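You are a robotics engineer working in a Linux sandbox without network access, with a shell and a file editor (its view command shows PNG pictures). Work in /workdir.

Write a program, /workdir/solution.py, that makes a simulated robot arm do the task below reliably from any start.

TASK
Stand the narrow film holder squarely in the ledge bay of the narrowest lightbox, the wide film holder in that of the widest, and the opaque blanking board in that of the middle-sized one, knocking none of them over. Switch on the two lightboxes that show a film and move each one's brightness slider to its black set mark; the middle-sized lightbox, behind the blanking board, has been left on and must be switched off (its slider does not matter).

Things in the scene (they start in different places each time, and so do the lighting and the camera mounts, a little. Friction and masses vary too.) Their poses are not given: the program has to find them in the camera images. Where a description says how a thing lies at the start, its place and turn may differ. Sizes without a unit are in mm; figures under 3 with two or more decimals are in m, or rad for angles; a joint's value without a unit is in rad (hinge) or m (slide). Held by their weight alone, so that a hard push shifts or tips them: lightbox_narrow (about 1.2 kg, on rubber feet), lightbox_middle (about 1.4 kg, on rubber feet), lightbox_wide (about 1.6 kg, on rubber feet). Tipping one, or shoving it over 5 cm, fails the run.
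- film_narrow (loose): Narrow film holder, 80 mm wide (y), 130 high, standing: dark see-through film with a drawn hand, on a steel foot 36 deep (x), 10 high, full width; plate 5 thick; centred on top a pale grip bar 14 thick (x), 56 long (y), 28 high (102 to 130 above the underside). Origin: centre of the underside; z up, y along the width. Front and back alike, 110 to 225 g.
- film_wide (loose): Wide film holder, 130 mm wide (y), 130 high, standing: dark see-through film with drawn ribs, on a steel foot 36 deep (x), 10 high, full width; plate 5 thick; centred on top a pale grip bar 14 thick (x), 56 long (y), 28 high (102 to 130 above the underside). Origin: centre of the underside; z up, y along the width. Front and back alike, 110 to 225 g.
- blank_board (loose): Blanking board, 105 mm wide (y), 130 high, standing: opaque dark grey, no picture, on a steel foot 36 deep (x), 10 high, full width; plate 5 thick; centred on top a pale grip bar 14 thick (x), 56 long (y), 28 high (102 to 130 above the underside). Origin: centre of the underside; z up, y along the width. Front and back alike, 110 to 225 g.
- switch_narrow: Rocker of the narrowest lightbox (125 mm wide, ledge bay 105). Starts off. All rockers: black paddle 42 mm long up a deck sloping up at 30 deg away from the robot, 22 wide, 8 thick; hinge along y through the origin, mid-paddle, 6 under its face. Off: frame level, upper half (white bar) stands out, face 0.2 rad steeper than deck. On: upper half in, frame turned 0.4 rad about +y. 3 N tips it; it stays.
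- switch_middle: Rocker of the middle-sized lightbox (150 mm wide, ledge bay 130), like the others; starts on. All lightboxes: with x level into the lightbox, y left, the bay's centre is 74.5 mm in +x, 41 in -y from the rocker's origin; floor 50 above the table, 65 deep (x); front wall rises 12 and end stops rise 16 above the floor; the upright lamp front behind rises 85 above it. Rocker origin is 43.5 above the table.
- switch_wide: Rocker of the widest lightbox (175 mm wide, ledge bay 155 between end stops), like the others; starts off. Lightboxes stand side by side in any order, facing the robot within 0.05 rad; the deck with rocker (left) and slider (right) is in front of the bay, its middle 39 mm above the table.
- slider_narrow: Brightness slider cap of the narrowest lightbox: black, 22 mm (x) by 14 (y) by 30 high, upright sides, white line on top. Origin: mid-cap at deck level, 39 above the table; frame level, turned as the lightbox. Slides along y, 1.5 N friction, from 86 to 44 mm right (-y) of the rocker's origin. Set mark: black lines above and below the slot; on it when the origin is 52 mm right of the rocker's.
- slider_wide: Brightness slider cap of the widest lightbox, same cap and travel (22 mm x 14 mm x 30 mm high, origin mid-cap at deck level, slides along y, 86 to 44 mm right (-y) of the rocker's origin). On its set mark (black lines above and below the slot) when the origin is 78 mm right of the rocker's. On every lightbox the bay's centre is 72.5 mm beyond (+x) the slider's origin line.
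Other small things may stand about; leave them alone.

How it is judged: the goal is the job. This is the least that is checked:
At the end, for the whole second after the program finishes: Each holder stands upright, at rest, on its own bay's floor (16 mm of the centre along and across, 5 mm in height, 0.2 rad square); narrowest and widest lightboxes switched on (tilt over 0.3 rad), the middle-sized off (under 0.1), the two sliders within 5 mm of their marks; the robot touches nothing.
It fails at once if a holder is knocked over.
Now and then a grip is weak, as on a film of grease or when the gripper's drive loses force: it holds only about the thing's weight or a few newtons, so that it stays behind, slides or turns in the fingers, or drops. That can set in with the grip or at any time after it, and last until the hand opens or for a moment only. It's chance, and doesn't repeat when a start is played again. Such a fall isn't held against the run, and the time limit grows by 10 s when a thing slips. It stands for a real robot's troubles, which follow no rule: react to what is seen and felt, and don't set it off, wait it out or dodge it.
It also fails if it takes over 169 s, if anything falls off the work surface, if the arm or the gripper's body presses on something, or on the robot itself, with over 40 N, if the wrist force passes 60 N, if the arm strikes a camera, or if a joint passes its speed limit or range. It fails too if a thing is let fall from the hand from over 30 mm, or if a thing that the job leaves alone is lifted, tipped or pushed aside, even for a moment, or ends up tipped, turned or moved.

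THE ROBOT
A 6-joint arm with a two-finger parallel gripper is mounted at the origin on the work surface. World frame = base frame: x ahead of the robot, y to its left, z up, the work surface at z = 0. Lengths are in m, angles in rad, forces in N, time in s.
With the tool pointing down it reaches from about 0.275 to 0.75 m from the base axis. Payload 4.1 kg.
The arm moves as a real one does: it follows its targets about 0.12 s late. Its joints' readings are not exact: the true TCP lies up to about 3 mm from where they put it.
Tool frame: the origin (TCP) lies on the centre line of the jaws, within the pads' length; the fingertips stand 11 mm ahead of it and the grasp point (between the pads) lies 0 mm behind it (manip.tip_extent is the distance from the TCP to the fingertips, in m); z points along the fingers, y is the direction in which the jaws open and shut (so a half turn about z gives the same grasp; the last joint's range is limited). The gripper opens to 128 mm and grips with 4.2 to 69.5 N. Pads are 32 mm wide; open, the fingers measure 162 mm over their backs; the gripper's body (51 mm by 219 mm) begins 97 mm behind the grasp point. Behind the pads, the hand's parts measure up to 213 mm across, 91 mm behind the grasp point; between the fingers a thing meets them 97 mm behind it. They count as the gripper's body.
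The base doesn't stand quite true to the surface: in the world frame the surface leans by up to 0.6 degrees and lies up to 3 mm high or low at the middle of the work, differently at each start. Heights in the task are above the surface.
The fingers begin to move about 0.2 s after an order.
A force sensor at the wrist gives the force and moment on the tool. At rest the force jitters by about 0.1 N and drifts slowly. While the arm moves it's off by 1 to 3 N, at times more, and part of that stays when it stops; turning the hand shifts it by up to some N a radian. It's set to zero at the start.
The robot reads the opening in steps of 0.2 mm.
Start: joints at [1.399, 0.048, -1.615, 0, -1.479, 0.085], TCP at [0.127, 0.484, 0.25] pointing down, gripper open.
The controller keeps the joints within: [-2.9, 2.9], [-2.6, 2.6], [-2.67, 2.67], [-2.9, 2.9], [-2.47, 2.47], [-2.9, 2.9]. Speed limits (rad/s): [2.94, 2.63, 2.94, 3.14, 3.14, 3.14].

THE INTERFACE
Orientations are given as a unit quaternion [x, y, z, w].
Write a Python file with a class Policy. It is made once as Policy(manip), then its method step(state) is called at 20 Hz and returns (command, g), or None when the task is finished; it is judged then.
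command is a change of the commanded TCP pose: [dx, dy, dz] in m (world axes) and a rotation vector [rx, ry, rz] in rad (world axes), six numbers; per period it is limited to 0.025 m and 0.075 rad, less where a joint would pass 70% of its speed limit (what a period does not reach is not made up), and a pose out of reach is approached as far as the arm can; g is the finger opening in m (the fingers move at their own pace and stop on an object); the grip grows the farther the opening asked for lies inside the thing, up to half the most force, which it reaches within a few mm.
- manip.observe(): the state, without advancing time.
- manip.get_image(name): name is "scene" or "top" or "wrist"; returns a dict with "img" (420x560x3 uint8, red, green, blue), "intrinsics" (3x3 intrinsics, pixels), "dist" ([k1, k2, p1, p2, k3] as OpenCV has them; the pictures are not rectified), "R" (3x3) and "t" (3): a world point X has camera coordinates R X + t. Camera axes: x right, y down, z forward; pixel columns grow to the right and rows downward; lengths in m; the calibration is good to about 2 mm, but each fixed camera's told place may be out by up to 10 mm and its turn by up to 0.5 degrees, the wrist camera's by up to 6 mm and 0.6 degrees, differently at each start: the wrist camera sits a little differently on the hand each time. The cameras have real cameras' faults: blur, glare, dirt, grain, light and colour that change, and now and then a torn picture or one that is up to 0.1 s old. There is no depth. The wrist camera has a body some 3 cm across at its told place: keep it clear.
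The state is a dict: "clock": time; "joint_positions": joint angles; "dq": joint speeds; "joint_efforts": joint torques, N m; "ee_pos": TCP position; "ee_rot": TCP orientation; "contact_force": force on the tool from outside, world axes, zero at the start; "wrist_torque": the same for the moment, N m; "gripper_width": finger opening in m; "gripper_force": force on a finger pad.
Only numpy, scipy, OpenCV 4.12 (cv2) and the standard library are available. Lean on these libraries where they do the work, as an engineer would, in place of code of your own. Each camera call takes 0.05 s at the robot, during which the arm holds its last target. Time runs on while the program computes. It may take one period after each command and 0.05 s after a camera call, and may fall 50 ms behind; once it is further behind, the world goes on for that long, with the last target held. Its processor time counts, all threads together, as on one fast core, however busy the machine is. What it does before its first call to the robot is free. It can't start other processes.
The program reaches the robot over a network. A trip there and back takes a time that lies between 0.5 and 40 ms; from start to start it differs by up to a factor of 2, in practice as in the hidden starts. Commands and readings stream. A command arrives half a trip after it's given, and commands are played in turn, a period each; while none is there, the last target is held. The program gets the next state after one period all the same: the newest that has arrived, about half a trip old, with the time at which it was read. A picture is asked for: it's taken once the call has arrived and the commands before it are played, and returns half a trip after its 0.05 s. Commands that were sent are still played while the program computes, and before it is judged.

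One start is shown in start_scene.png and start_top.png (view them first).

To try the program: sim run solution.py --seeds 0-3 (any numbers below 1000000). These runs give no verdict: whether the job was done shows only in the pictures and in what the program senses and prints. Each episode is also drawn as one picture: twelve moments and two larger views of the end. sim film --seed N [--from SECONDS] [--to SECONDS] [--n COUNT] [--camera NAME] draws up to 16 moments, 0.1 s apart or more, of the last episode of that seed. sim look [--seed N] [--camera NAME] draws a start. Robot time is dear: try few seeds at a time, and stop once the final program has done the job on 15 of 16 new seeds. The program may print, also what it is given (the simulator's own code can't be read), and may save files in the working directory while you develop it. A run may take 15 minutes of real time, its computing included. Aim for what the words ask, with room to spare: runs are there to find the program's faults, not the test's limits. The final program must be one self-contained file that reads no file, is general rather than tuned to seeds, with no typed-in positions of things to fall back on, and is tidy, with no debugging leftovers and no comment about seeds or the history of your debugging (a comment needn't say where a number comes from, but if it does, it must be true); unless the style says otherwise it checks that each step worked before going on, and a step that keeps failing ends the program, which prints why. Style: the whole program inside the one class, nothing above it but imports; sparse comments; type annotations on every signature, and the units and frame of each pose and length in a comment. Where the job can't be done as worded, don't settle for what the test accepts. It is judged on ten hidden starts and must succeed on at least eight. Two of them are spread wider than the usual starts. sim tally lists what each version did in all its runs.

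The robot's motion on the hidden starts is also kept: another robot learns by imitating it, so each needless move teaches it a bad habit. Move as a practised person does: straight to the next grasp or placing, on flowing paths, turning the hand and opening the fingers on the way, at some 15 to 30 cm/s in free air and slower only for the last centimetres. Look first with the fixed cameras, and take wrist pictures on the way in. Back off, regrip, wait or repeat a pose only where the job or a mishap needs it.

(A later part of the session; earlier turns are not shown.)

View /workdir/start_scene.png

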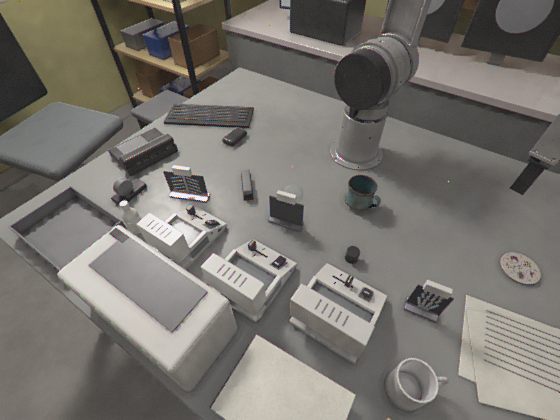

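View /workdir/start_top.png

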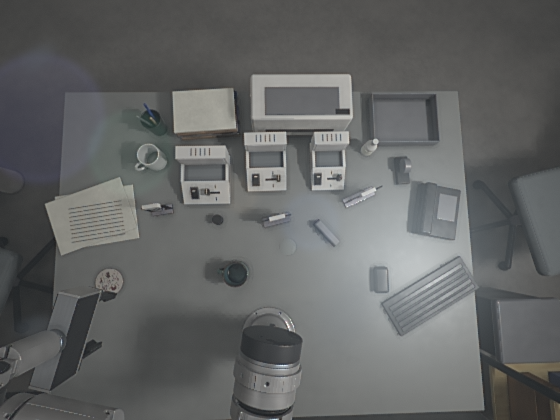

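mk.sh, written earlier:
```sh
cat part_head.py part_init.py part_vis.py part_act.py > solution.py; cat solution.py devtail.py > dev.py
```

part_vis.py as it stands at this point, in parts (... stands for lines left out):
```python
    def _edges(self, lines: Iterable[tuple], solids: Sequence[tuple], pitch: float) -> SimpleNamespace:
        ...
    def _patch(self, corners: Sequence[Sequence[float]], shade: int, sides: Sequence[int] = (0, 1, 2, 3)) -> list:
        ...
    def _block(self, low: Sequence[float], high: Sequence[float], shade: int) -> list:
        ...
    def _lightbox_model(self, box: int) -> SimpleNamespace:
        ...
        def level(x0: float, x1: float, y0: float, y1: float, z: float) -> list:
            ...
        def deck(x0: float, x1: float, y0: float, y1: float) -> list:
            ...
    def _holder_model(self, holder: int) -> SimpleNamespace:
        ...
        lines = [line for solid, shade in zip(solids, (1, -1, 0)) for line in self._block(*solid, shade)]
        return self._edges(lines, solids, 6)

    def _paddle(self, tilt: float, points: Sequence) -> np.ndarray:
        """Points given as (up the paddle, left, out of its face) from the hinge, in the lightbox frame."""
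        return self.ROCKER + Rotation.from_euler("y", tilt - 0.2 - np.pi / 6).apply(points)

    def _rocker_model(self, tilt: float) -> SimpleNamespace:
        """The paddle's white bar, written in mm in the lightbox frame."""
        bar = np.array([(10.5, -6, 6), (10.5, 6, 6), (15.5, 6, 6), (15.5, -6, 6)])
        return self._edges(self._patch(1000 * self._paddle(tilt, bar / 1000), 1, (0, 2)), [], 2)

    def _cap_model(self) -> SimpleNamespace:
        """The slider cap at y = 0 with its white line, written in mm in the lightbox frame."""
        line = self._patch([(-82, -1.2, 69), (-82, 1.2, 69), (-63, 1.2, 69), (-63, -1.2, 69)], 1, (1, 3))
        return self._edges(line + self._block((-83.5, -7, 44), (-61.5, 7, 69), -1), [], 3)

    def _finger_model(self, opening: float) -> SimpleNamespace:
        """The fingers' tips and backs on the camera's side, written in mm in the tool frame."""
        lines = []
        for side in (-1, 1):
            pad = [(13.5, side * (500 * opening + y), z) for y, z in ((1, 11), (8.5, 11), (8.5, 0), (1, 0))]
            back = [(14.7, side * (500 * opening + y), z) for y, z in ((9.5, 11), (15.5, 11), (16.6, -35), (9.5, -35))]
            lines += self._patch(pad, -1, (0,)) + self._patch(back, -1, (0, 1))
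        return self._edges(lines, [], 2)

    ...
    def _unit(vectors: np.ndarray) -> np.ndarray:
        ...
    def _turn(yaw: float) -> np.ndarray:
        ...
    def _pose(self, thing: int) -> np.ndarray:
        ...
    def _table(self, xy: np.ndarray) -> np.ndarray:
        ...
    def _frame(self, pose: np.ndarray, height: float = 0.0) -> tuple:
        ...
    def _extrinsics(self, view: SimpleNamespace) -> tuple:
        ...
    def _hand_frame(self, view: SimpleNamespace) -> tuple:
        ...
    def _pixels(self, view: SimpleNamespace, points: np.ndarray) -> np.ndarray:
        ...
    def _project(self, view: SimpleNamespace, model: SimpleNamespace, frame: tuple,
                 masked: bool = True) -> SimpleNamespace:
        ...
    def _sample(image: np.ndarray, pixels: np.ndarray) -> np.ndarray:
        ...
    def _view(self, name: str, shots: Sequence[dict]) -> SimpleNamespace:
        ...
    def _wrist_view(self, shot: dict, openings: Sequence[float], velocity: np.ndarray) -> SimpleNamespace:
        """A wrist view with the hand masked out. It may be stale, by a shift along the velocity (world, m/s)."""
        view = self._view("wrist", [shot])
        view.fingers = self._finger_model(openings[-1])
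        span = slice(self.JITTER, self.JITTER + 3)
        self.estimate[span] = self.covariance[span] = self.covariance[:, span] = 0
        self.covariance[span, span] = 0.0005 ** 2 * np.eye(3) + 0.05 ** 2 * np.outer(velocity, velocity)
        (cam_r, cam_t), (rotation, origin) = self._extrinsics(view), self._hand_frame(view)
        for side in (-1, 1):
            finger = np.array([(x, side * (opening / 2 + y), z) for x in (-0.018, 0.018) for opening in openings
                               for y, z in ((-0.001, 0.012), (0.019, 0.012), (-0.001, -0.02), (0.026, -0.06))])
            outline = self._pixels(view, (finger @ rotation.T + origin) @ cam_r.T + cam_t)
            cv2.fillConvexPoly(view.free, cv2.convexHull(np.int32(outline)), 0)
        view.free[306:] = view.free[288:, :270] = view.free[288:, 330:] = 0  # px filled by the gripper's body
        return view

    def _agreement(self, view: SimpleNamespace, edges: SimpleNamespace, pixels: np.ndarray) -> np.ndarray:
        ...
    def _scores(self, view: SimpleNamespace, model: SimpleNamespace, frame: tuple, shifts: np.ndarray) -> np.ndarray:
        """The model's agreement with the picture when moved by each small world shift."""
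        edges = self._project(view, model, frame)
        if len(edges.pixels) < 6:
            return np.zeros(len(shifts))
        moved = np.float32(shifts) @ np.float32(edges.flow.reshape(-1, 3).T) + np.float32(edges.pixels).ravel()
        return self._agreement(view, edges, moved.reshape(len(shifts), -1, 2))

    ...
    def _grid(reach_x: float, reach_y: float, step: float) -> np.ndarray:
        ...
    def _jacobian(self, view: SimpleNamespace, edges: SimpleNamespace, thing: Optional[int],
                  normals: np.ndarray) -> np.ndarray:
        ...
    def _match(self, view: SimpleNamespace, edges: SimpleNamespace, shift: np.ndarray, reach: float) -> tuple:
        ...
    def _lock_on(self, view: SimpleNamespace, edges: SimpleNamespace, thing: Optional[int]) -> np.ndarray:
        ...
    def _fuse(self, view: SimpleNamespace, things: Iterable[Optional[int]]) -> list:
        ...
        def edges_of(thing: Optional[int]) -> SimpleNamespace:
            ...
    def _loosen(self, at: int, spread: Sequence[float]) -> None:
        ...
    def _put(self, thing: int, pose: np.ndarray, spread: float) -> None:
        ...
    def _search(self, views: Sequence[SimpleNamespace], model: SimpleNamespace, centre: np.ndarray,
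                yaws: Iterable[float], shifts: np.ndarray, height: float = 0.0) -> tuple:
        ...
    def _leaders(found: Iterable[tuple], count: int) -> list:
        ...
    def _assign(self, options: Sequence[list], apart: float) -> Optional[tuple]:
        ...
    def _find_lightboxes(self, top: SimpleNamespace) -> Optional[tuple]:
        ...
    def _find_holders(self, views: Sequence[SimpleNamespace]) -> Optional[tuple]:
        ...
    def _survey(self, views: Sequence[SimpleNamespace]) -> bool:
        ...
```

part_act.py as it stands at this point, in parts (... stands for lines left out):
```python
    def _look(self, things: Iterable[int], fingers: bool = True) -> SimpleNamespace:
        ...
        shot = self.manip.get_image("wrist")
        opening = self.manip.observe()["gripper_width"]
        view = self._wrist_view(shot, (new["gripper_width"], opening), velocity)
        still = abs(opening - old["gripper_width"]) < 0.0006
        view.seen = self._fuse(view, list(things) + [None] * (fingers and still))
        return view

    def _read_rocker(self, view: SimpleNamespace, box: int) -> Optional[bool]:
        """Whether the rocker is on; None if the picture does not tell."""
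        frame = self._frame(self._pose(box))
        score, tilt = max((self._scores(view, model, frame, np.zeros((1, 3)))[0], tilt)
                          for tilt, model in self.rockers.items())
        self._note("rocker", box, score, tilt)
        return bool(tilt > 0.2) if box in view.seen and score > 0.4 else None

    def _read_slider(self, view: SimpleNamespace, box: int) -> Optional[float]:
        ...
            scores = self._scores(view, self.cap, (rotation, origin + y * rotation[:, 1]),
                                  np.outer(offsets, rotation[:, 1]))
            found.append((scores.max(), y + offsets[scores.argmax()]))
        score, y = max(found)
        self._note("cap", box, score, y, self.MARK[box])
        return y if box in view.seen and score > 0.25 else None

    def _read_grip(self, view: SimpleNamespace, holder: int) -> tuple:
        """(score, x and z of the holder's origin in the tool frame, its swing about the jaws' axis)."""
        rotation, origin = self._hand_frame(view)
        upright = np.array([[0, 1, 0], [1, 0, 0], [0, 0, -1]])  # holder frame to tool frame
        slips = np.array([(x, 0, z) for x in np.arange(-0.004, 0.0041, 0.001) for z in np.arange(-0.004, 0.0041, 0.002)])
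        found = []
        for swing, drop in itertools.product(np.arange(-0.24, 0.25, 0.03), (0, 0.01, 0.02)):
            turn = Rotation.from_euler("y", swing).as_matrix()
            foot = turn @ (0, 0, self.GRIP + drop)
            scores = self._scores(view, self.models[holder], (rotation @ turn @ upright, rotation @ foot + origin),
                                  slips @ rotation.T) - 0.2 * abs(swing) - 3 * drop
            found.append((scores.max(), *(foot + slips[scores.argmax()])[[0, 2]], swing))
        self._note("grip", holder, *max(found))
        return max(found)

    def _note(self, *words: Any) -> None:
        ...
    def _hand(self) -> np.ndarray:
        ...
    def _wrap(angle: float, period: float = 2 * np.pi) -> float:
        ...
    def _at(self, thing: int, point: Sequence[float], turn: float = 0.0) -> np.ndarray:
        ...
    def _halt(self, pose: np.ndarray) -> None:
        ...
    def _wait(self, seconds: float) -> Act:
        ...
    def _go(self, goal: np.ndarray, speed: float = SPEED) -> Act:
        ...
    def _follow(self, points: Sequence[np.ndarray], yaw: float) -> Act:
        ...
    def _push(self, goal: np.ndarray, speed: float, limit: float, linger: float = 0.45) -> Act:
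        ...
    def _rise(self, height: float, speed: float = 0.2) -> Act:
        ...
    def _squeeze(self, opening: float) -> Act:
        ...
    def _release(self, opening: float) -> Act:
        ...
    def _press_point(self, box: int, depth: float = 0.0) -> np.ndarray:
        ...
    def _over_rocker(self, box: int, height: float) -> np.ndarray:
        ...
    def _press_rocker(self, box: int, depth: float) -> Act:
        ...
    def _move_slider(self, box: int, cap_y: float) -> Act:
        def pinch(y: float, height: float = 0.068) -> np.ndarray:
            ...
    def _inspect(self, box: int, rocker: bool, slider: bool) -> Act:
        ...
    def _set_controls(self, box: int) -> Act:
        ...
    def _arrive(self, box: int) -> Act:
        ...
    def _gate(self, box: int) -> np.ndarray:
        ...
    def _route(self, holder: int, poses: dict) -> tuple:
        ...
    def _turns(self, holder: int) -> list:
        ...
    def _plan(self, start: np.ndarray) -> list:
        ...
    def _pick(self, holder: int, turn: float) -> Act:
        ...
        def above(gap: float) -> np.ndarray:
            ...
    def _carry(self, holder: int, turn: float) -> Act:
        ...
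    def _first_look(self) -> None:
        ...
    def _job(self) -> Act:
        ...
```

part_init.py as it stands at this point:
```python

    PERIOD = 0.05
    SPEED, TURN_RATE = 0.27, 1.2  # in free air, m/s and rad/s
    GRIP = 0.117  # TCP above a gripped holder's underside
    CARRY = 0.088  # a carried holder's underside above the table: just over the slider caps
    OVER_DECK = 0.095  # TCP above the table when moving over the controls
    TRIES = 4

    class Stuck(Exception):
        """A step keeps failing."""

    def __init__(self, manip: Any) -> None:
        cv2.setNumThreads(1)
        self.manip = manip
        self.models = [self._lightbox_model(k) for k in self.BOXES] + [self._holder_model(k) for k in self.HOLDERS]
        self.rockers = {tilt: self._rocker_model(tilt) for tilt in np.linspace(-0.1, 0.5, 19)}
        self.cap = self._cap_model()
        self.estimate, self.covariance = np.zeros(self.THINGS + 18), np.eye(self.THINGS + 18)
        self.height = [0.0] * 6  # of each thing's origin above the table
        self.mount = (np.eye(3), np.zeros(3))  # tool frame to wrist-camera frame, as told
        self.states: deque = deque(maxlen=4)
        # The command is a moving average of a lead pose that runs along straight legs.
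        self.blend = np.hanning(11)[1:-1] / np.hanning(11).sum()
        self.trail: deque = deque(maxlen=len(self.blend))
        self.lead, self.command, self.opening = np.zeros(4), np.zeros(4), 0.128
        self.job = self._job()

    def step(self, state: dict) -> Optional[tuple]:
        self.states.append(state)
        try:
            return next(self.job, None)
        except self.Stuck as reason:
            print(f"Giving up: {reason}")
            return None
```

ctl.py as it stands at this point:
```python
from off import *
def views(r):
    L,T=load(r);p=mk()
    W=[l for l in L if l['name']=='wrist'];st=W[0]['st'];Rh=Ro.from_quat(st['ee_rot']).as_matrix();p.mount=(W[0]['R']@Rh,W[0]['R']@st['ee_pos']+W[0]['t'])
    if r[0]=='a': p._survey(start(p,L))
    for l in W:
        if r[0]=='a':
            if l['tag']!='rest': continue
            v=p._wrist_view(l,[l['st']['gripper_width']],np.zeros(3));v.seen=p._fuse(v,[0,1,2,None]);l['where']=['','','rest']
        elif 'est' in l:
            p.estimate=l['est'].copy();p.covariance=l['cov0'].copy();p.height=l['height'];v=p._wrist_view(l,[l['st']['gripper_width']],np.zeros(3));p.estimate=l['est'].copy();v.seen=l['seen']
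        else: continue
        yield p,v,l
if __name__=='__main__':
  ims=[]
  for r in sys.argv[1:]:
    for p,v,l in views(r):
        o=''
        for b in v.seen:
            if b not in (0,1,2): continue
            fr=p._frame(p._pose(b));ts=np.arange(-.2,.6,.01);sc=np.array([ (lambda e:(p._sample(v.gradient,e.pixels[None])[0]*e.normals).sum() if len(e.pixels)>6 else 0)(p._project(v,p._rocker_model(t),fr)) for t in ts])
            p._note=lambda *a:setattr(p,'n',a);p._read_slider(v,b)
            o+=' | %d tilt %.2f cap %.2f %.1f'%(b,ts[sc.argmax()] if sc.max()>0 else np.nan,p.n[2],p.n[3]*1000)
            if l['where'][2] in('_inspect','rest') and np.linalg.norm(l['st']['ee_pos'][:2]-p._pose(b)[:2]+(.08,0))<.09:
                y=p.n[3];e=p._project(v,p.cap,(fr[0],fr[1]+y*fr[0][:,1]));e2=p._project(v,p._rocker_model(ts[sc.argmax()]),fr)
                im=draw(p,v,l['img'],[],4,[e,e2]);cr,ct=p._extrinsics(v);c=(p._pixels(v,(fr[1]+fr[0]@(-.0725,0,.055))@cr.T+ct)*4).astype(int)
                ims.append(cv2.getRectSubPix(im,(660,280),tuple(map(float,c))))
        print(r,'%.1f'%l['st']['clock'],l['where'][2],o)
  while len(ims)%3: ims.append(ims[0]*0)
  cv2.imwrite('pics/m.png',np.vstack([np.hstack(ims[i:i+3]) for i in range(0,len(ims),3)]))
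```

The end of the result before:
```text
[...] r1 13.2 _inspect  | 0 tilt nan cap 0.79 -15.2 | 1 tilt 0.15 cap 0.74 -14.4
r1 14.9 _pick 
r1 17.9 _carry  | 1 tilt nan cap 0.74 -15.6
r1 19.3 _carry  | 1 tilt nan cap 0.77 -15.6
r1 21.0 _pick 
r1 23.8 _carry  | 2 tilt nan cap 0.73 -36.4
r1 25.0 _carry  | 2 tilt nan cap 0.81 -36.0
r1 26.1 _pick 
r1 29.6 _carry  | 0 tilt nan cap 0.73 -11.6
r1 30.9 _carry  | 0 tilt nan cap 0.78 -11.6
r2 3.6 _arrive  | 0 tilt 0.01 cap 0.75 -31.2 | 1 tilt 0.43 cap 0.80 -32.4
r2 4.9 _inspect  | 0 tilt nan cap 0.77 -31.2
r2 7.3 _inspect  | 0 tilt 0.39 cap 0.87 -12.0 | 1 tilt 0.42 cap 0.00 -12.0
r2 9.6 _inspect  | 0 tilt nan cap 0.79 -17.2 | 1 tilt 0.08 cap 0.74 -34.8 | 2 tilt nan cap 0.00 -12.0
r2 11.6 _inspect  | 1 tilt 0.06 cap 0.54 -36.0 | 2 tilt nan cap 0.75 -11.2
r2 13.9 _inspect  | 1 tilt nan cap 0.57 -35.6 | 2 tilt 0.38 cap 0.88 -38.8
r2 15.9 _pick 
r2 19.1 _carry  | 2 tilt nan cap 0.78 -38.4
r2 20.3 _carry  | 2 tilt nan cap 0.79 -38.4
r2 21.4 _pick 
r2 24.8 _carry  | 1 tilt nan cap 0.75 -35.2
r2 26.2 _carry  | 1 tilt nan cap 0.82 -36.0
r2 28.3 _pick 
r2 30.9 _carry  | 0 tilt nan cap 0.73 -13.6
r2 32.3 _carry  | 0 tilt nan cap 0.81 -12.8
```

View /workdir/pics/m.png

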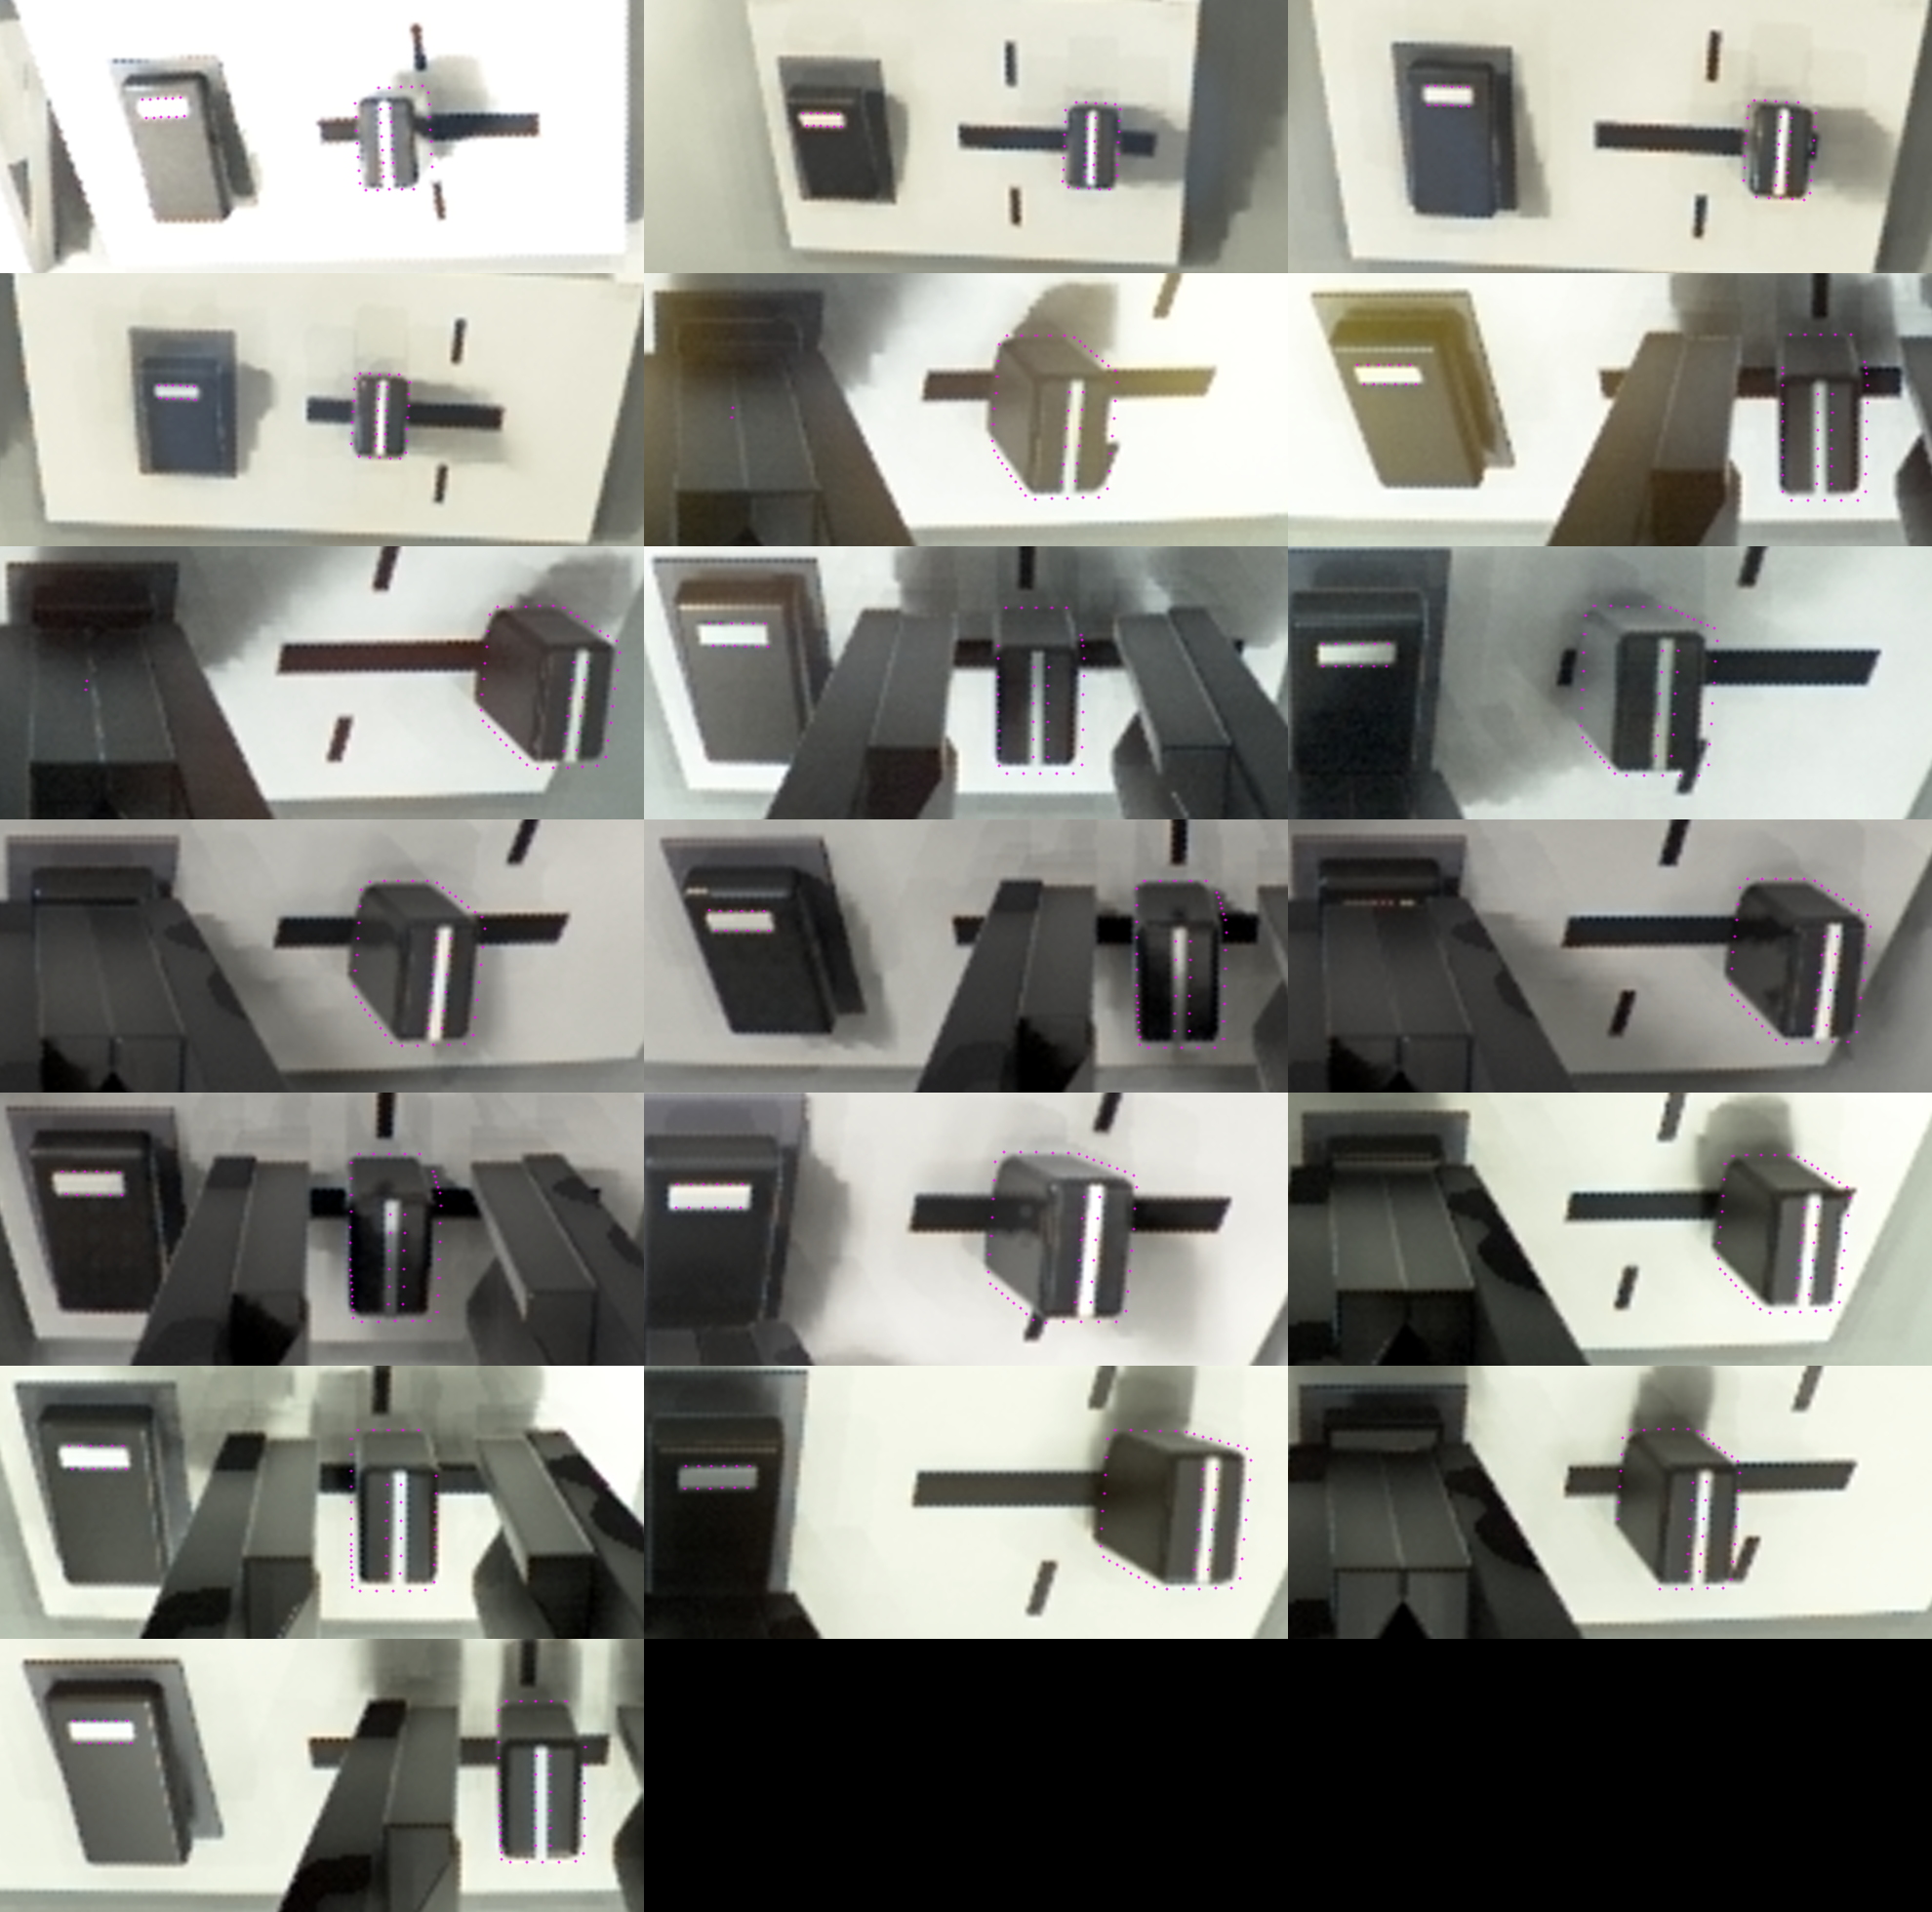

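```bash
cd /workdir; python3 - <<'E'
s=open('part_vis.py').read()
s=s.replace("[(10.5, -6, 6), (10.5, 6, 6), (15.5, 6, 6), (15.5, -6, 6)]","[(11, -6, 6), (11, 6, 6), (15.6, 6, 6), (15.6, -6, 6)]")
s=s.replace("self._block((-83.5, -7, 44), (-61.5, 7, 69), -1)","self._block((-83, -6.6, 44), (-62, 6.6, 68.4), -1)")
s=s.replace('''        edges = self._project(view, model, frame)
        if len(edges.pixels) < 6:
            return np.zeros(len(shifts))
''','''        edges = self._project(view, model, frame, masked=False)
        if not len(edges.pixels):
            return np.zeros(len(shifts))
''')
s=s.replace("px filled by the gripper's body\n","px filled by the gripper's body\n        view.direction *= view.free[..., None]\n")
open('part_vis.py','w').write(s)
s=open('part_act.py').read()
a=s.index('    def _read_rocker');b=s.index('    def _read_grip')
s=s[:a]+'''    def _read_rocker(self, view: SimpleNamespace, box: int) -> Optional[float]:
        """The rocker's tilt, 0 when off and 0.4 when on; None if the picture does not tell."""
        rotation, origin = self._frame(self._pose(box))
        tilts = np.arange(-0.1, 0.505, 0.01)
        centres = np.array([self._paddle(tilt, [0.0133, 0, 0.006]) for tilt in (0.2, *tilts)])
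        scores = self._scores(view, self.rocker, (rotation, origin), (centres[1:] - centres[0]) @ rotation.T)
        tilt = float(tilts[scores >= scores.max() - 0.1].mean())
        self._note("rocker", box, scores.max(), tilt)
        return tilt if box in view.seen and scores.max() > 0.6 else None

    def _read_slider(self, view: SimpleNamespace, box: int) -> Optional[float]:
        """The cap's y in the lightbox frame; None if the picture does not tell."""
        rotation, origin = self._frame(self._pose(box))
        centres, offsets = np.array([-0.042, -0.030, -0.018, -0.006]), np.arange(-0.006, 0.0059, 0.0004)
        places = (centres[:, None] + offsets).ravel()
        scores = np.concatenate([self._scores(view, self.cap, (rotation, origin + y * rotation[:, 1]),
                                              np.outer(offsets, rotation[:, 1])) for y in centres])
        best = float(places[scores.argmax()])
        rival = scores[np.abs(places - best) > 0.004].max()
        self._note("cap", box, scores.max(), best, rival)
        return best if box in view.seen and scores.max() > max(0.4, rival + 0.15) else None

'''+s[b:]
open('part_act.py','w').write(s)
s=open('part_vis.py').read()
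s=s.replace('''    def _rocker_model(self, tilt: float) -> SimpleNamespace:
        """The paddle's white bar, written''','''    def _rocker_model(self) -> SimpleNamespace:
        """The half-tipped paddle's white bar, written''').replace("self._paddle(tilt, bar / 1000)","self._paddle(0.2, bar / 1000)")
s=s.replace('''        return self.ROCKER + Rotation.from_euler("y", tilt - 0.2 - np.pi / 6).apply(points)''','''        cos, sin = np.cos(np.pi / 6 + 0.2 - tilt), np.sin(np.pi / 6 + 0.2 - tilt)
        return self.ROCKER + points @ np.array([[cos, 0, sin], [0, 1, 0], [-sin, 0, cos]])''')
open('part_vis.py','w').write(s)
s=open('part_init.py').read()
s=s.replace("        self.rockers = {tilt: self._rocker_model(tilt) for tilt in np.linspace(-0.1, 0.5, 19)}\n        self.cap = self._cap_model()","        self.rocker, self.cap = self._rocker_model(), self._cap_model()")
open('part_init.py','w').write(s)
s=open('ctl.py').read()
a=s.index("if __name__")
s=s[:a]+'''if __name__=='__main__':
  ims=[]
  for r in sys.argv[1:]:
    for p,v,l in views(r):
        o='';p._note=lambda *a:setattr(p,'n',a)
        for b in v.seen:
            if b not in (0,1,2) or abs(l['st']['ee_pos'][1]-p._pose(b)[1])>.2: continue
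            p._read_rocker(v,b);o+=' | %d tilt(%.2f) %.2f'%(b,*p.n[2:]);p._read_slider(v,b);o+=' cap(%.2f/%.2f) %.1f'%(p.n[2],p.n[4],p.n[3]*1000)
        if l['st']['gripper_force']>20:
            h=[b for b in v.seen if b in (0,1,2)][0]+3;g=p._read_grip(v,h);o+=' GRIP '+str(np.array(g))
            R,og=p._hand_frame(v);U=np.array([[0,1,0],[1,0,0],[0,0,-1]])
            e=p._project(v,p.models[h],(R@U,og+R@(0,0,.117)),False)
            ims.append(draw(p,v,l['img'],[],4,[e])[500:1300,1000:1400])
        if o: print(r,'%.1f'%l['st']['clock'],l['where'][2],o)
  while len(ims)%5: ims.append(ims[0]*0)
  cv2.imwrite('pics/m.png',np.vstack([np.hstack(ims[i:i+5]) for i in range(0,len(ims),5)]))
'''
open('ctl.py','w').write(s)
E
sh mk.sh; python3 ctl.py a0 a1 a2 r0 r1 r2
```

View /workdir/pics/m.png

```text
a0 2.6 rest  | 2 tilt(0.96) -0.00 cap(0.80/0.42) -7.2
a0 4.2 rest  | 1 tilt(0.95) 0.41 cap(0.78/0.42) -17.2 | 2 tilt(0.98) 0.00 cap(0.65/0.47) -7.6
a0 5.7 rest  | 0 tilt(0.98) -0.01 cap(0.84/0.38) -30.4 | 1 tilt(0.94) 0.41 cap(0.49/0.47) -17.2
a0 7.3 rest  | 0 tilt(0.97) -0.02 cap(0.62/0.51) -30.8
a0 13.0 rest  | 0 tilt(0.97) -0.00 cap(0.66/0.45) -31.6 | 1 tilt(0.00) 0.20 cap(0.28/0.24) -18.4
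a1 2.6 rest  | 2 tilt(0.97) 0.02 cap(0.78/0.51) -14.4
a1 4.2 rest  | 2 tilt(0.97) -0.00 cap(0.76/0.42) -14.4
a1 5.7 rest  | 0 tilt(0.98) -0.01 cap(0.82/0.52) -40.4 | 2 tilt(0.96) 0.00 cap(0.85/0.39) -14.8
a1 7.3 rest  | 0 tilt(0.97) -0.03 cap(0.71/0.44) -41.2 | 1 tilt(0.96) 0.38 cap(0.71/0.42) -4.0
a1 13.0 rest  | 2 tilt(0.00) 0.20 cap(0.00/0.00) -48.0
a2 2.6 rest  | 0 tilt(0.98) 0.03 cap(0.89/0.62) -34.8
a2 4.2 rest  | 0 tilt(0.97) -0.00 cap(0.77/0.57) -34.8 | 1 tilt(0.96) 0.39 cap(0.84/0.77) -40.4
a2 5.7 rest  | 1 tilt(0.97) 0.40 cap(0.80/0.48) -40.8 | 2 tilt(0.97) -0.00 cap(0.78/0.78) -15.2
a2 7.3 rest  | 2 tilt(0.97) -0.01 cap(0.73/0.48) -15.6
a2 13.0 rest  | 1 tilt(0.96) 0.40 cap(0.68/0.41) -40.8 | 2 tilt(0.97) 0.04 cap(0.75/0.50) -15.2
r0 4.1 _arrive  | 2 tilt(0.97) -0.02 cap(0.76/0.43) -14.4
r0 5.4 _inspect  | 2 tilt(0.03) 0.10 cap(0.81/0.29) -14.4
r0 7.7 _inspect  | 0 tilt(0.98) -0.03 cap(0.74/0.67) -41.2 | 2 tilt(0.98) 0.21 cap(0.70/0.42) -36.4
r0 9.3 _inspect  | 0 tilt(0.03) 0.19 cap(0.83/0.28) -40.8 | 2 tilt(0.96) 0.21 cap(0.66/0.35) -36.8
r0 11.8 _inspect  | 0 tilt(0.94) 0.38 cap(0.73/0.44) -12.0
r0 13.9 _inspect  | 0 tilt(0.91) 0.35 cap(0.67/0.46) -12.8 | 1 tilt(0.98) 0.09 cap(0.54/0.26) -4.4
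r0 19.5 _carry  | 0 tilt(0.96) 0.38 cap(0.78/0.50) -11.6 GRIP [0.3529 0.0075 0.1185 0.09  ]
r0 20.9 _carry  | 0 tilt(0.97) 0.37 cap(0.53/0.44) -12.0
r0 25.6 _carry  | 2 tilt(0.95) 0.29 cap(0.71/0.43) -36.4 GRIP [0.3848 0.0095 0.1205 0.09  ]
r0 27.0 _carry  | 2 tilt(0.97) 0.26 cap(0.10/0.08) -36.8
r0 31.5 _carry  | 1 tilt(0.96) 0.14 cap(0.74/0.33) -3.6 GRIP [0.2147 0.0135 0.1197 0.15  ]
r0 32.7 _carry  | 1 tilt(0.97) 0.11 cap(0.67/0.26) -4.0
r1 3.3 _arrive  | 2 tilt(0.97) -0.00 cap(0.78/0.50) -16.0
r1 4.6 _inspect  | 2 tilt(0.05) 0.14 cap(0.83/0.33) -16.0
r1 6.9 _inspect  | 0 tilt(0.99) 0.02 cap(0.82/0.79) -34.4 | 2 tilt(0.97) 0.22 cap(0.74/0.39) -37.2
r1 8.5 _inspect  | 0 tilt(0.08) 0.18 cap(0.88/0.31) -33.6 | 2 tilt(0.95) 0.20 cap(0.21/0.15) -39.2
r1 10.9 _inspect  | 0 tilt(0.96) 0.36 cap(0.73/0.40) -11.2 | 2 tilt(0.92) 0.16 cap(0.21/0.14) -41.2
r1 13.2 _inspect  | 1 tilt(1.00) 0.12 cap(0.79/0.35) -14.4
r1 17.9 _carry  | 1 tilt(0.00) 0.20 cap(0.72/0.51) -16.0 GRIP [0.3276 0.013  0.1202 0.12  ]
r1 19.3 _carry  | 1 tilt(0.00) 0.20 cap(0.79/0.55) -16.0
r1 23.8 _carry  | 2 tilt(0.00) 0.20 cap(0.76/0.57) -36.4 GRIP [0.3446 0.0145 0.1197 0.15  ]
r1 25.0 _carry  | 2 tilt(0.00) 0.20 cap(0.84/0.45) -36.0
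r1 29.6 _carry  | 0 tilt(0.00) 0.20 cap(0.71/0.53) -11.6 GRIP [ 0.3279 -0.002   0.121   0.    ]
r1 30.9 _carry  | 0 tilt(0.00) 0.20 cap(0.80/0.38) -12.0
r2 3.6 _arrive  | 0 tilt(0.98) -0.02 cap(0.76/0.53) -31.2
r2 4.9 _inspect  | 0 tilt(0.04) 0.19 cap(0.85/0.34) -31.2
r2 7.3 _inspect  | 0 tilt(0.98) 0.36 cap(0.88/0.50) -13.2
r2 9.6 _inspect  | 1 tilt(0.99) 0.06 cap(0.81/0.35) -34.8
r2 11.6 _inspect  | 1 tilt(0.95) 0.05 cap(0.72/0.25) -36.0 | 2 tilt(0.06) 0.10 cap(0.69/0.32) -11.6
r2 13.9 _inspect  | 2 tilt(0.98) 0.37 cap(0.94/0.49) -38.8
r2 19.1 _carry  | 2 tilt(0.00) 0.20 cap(0.82/0.49) -38.0 GRIP [0.3368 0.0105 0.1205 0.09  ]
r2 20.3 _carry  | 2 tilt(0.00) 0.20 cap(0.82/0.45) -38.4
r2 24.8 _carry  | 1 tilt(0.00) 0.20 cap(0.80/0.41) -34.8 GRIP [0.2041 0.014  0.1182 0.12  ]
r2 26.2 _carry  | 1 tilt(0.00) 0.20 cap(0.83/0.40) -35.6
r2 30.9 _carry  | 0 tilt(0.00) 0.20 cap(0.75/0.43) -12.8 GRIP [0.3207 0.013  0.1142 0.12  ]
r2 32.3 _carry  | 0 tilt(0.00) 0.20 cap(0.82/0.37) -13.2
```

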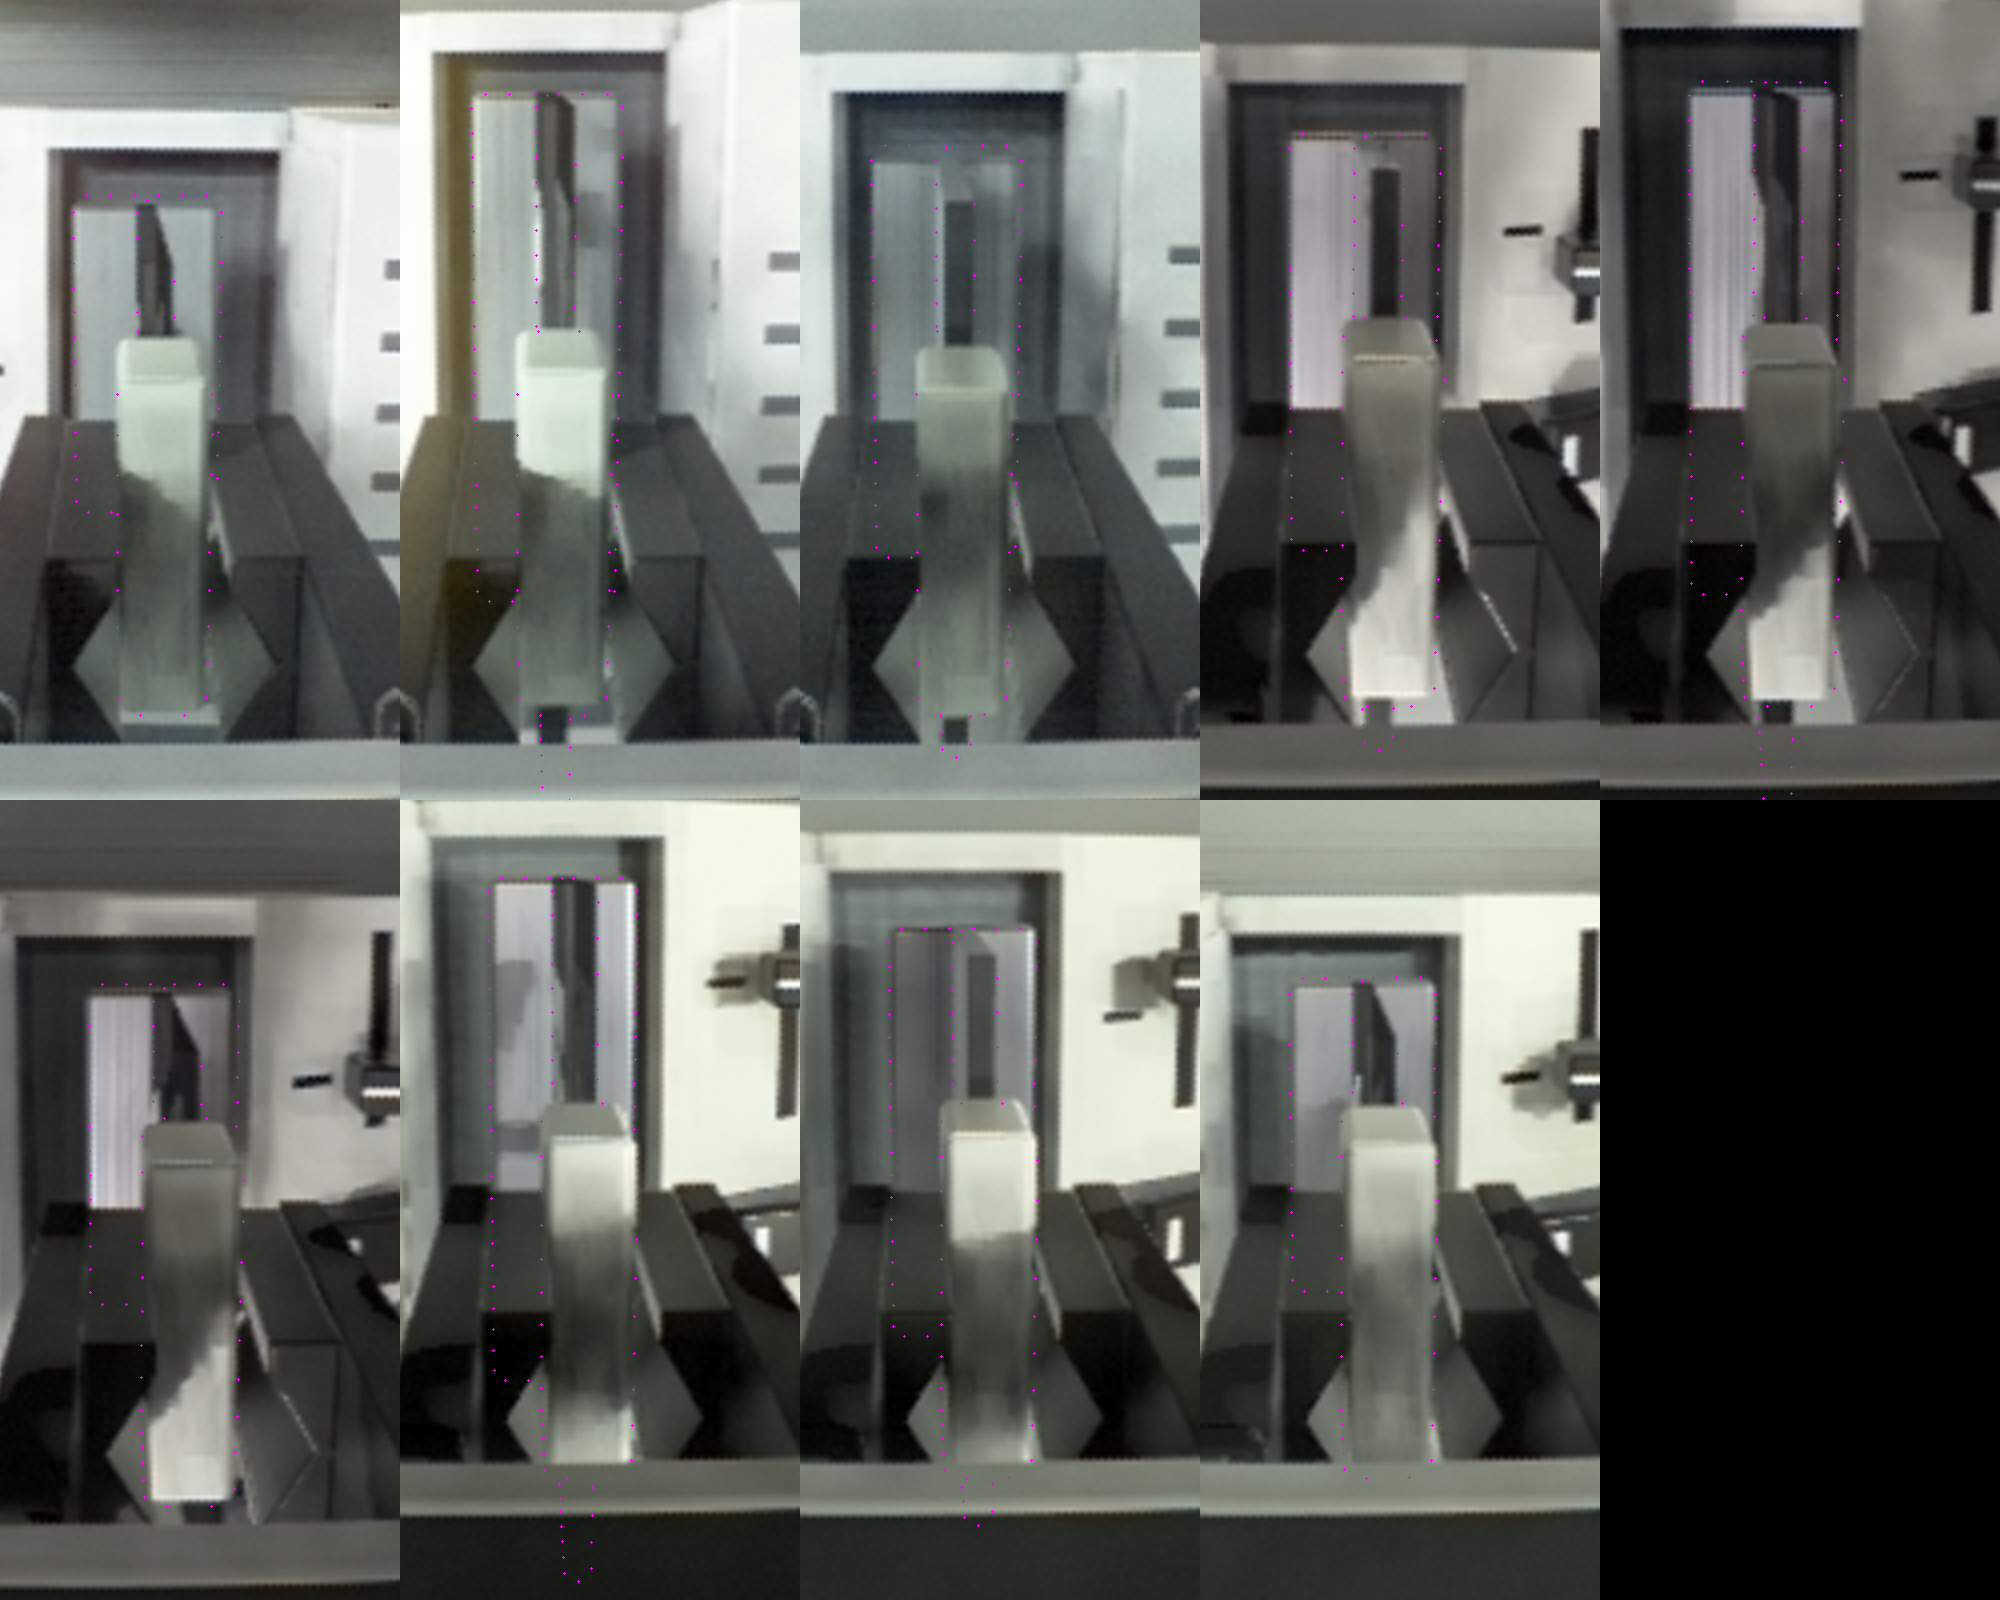

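```bash
cd /workdir; cat > c2.py <<'E'
from ctl import *
for r,t,b in [('a2',5.7,2),('a2',4.2,1),('r1',6.9,0),('a0',5.7,1),('a0',7.3,0),('a0',4.2,2)]:
    for p,v,l in views(r):
        if abs(l['st']['clock']-t)<.1:
            R,o=p._frame(p._pose(b));print(r,t,b)
            for y in (-.042,-.03,-.018,-.006):
                print('  ',len(p._project(v,p.cap,(R,o+y*R[:,1]),False).pixels),(100*p._scores(v,p.cap,(R,o+y*R[:,1]),np.outer(np.arange(-.006,.0059,.0008),R[:,1]))).astype(int))
E
python3 c2.py
```

```text
a2 5.7 2
   50 [-8 -7 -6 -2  8 17 21 23 23 13  1  0  2  4 11]
   50 [23 31 33 28 21 17 15 15 18 21 21 23 27 31 36]
   50 [40 44 45 46 42 34 29 34 43 59 74 78 71 58 41]
   50 [23 15 25 51 74 76 66 53 42 31 27 30 36 42 42]
a2 4.2 1
   50 [29 28 28 24 16 16 25 44 67 81 84 75 59 35 18]
   50 [15 30 56 75 74 63 53 39 25 22 30 41 48 47 43]
   50 [39 33 29 25 22 21 19 19 18 18 18 16 14 10  6]
   50 [ 2 -1 -3 -4 -3 -3 -2 -2 -2 -2 -2 -1 -1  0  1]
r1 6.9 0
   50 [10 11 12 16 19 24 32 38 38 35 32 22 13 14 28]
   50 [52 76 82 74 60 44 26 16 22 51 77 76 63 50 42]
   50 [33 27 33 41 48 49 46 41 35 33 31 30 30 30 31]
   50 [32 33 32 29 25 21 18 14 13 11  9  6  4  6  9]
a0 5.7 1
   34 [ 0  3  5  6  4  1  0 -1 -1 -2 -2 -1  0  1  9]
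   34 [16 20 21 19  8  0 -8 -6 12 23 29 42 46 39 18]
   34 [-15 -24 -11  -1  12  14  20  42  49  46  17  -3  -3   1   5]
   34 [  2   7   9   5   1  -3  -2  14  19  16   9  -5 -12  -8  -4]
a0 7.3 0
   34 [ 25  23  15   6   1   2  11  25  32  43  50  48  36   0 -21]
   34 [-17  -9   1  11  27  51  59  59  37  26   9  -3 -12  -4   1]
   34 [  2  -1  -8 -13   0  22  24  22  18  11  -4 -12 -13 -12  -8]
   34 [-3  2  3  4  5  4  1 -1 -2 -3 -4 -3  0  5  6]
a0 4.2 2
   34 [ 6  7  5  3  1  0 -2 -3 -3 -3 -2 -3 -4 -7 -8]
   34 [-9 -9 -7 -4 -3  0  0  0 -4 -5 -2  3  7  9  9]
   34 [  9   2  -3  -3   2  16  26  30  37  45  45  33   2 -24 -18]
   34 [-8  0  7 28 55 64 62 38 20  6 -3 -8 -3  0  9]
```

```bash
cd /workdir; python3 - <<'E'
s=open('part_vis.py').read()
a=s.index('    def _cap_model');b=s.index('    def _finger_model')
s=s[:a]+'''    def _cap_model(self) -> SimpleNamespace:
        """The white line on a slider cap at y = 0, written in mm in the lightbox frame."""
        line = [(-81, -1.2, 69), (-81, 1.2, 69), (-64, 1.2, 69), (-64, -1.2, 69)]
        return self._edges(self._patch(line, 1, (1, 3)), [], 2)

'''+s[b:]
open('part_vis.py','w').write(s)
E
sh mk.sh; python3 ctl.py a0 a1 a2 r0 r1 r2 | sed 's/tilt([0-9.]*) [-0-9.]*//g;s/GRIP.*//'
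```

```text
a0 2.6 rest  | 2  cap(0.99/0.16) -7.6
a0 4.2 rest  | 1  cap(0.99/0.21) -17.6 | 2  cap(0.99/0.42) -7.6
a0 5.7 rest  | 0  cap(0.98/0.49) -30.8 | 1  cap(0.99/0.42) -17.6
a0 7.3 rest  | 0  cap(0.99/0.38) -30.8
a0 13.0 rest  | 0  cap(0.98/0.44) -30.8 | 1  cap(0.24/0.19) -29.2
a1 2.6 rest  | 2  cap(0.91/0.17) -14.8
a1 4.2 rest  | 2  cap(0.99/0.24) -14.0
a1 5.7 rest  | 0  cap(1.00/0.72) -40.8 | 2  cap(0.98/0.47) -14.4
a1 7.3 rest  | 0  cap(0.99/0.20) -40.8 | 1  cap(0.99/0.19) -4.0
a1 13.0 rest  | 2  cap(0.00/0.00) -48.0
a2 2.6 rest  | 0  cap(0.95/0.72) -34.8
a2 4.2 rest  | 0  cap(1.00/0.28) -35.2 | 1  cap(0.98/0.83) -40.4
a2 5.7 rest  | 1  cap(1.00/0.34) -40.4 | 2  cap(0.98/0.81) -15.6
a2 7.3 rest  | 2  cap(1.00/0.36) -15.6
a2 13.0 rest  | 1  cap(0.98/0.30) -40.4 | 2  cap(1.00/0.36) -15.2
r0 4.1 _arrive  | 2  cap(0.99/0.38) -14.8
r0 5.4 _inspect  | 2  cap(0.99/0.32) -14.8
r0 7.7 _inspect  | 0  cap(0.96/0.70) -41.6 | 2  cap(0.99/0.49) -36.8
r0 9.3 _inspect  | 0  cap(1.00/0.42) -41.2 | 2  cap(0.99/0.50) -36.4
r0 11.8 _inspect  | 0  cap(0.99/0.46) -11.6
r0 13.9 _inspect  | 0  cap(0.99/0.65) -12.0 | 1  cap(0.99/0.21) -4.0
r0 19.5 _carry  | 0  cap(0.99/0.42) -12.4 
r0 20.9 _carry  | 0  cap(0.93/0.46) -11.6
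r0 25.6 _carry  | 2  cap(0.97/0.39) -36.4 
r0 27.0 _carry  | 2  cap(0.07/0.06) -18.4
r0 31.5 _carry  | 1  cap(0.99/0.21) -4.0 
r0 32.7 _carry  | 1  cap(1.00/0.12) -4.0
r1 3.3 _arrive  | 2  cap(1.00/0.39) -16.4
r1 4.6 _inspect  | 2  cap(1.00/0.53) -16.4
r1 6.9 _inspect  | 0  cap(0.99/0.71) -34.8 | 2  cap(0.99/0.52) -36.4
r1 8.5 _inspect  | 0  cap(1.00/0.65) -34.0 | 2  cap(0.00/0.00) -48.0
r1 10.9 _inspect  | 0  cap(0.98/0.45) -11.2 | 2  cap(0.00/0.00) -48.0
r1 13.2 _inspect  | 1  cap(1.00/0.57) -14.8
r1 17.9 _carry  | 1  cap(1.00/0.28) -15.2 
r1 19.3 _carry  | 1  cap(1.00/0.34) -15.2
r1 23.8 _carry  | 2  cap(0.99/0.40) -36.8 
r1 25.0 _carry  | 2  cap(1.00/0.38) -36.8
r1 29.6 _carry  | 0  cap(1.00/0.38) -10.8 
r1 30.9 _carry  | 0  cap(1.00/0.27) -10.8
r2 3.6 _arrive  | 0  cap(1.00/0.47) -31.6
r2 4.9 _inspect  | 0  cap(1.00/0.57) -31.6
r2 7.3 _inspect  | 0  cap(1.00/0.46) -12.8
r2 9.6 _inspect  | 1  cap(1.00/0.46) -35.2
r2 11.6 _inspect  | 1  cap(1.00/0.69) -35.6 | 2  cap(1.00/0.49) -12.0
r2 13.9 _inspect  | 2  cap(1.00/0.51) -38.4
r2 19.1 _carry  | 2  cap(1.00/0.26) -38.4 
r2 20.3 _carry  | 2  cap(1.00/0.34) -38.4
r2 24.8 _carry  | 1  cap(0.99/0.22) -36.0 
r2 26.2 _carry  | 1  cap(1.00/0.29) -35.6
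r2 30.9 _carry  | 0  cap(1.00/0.27) -13.6 
r2 32.3 _carry  | 0  cap(1.00/0.27) -13.2
```

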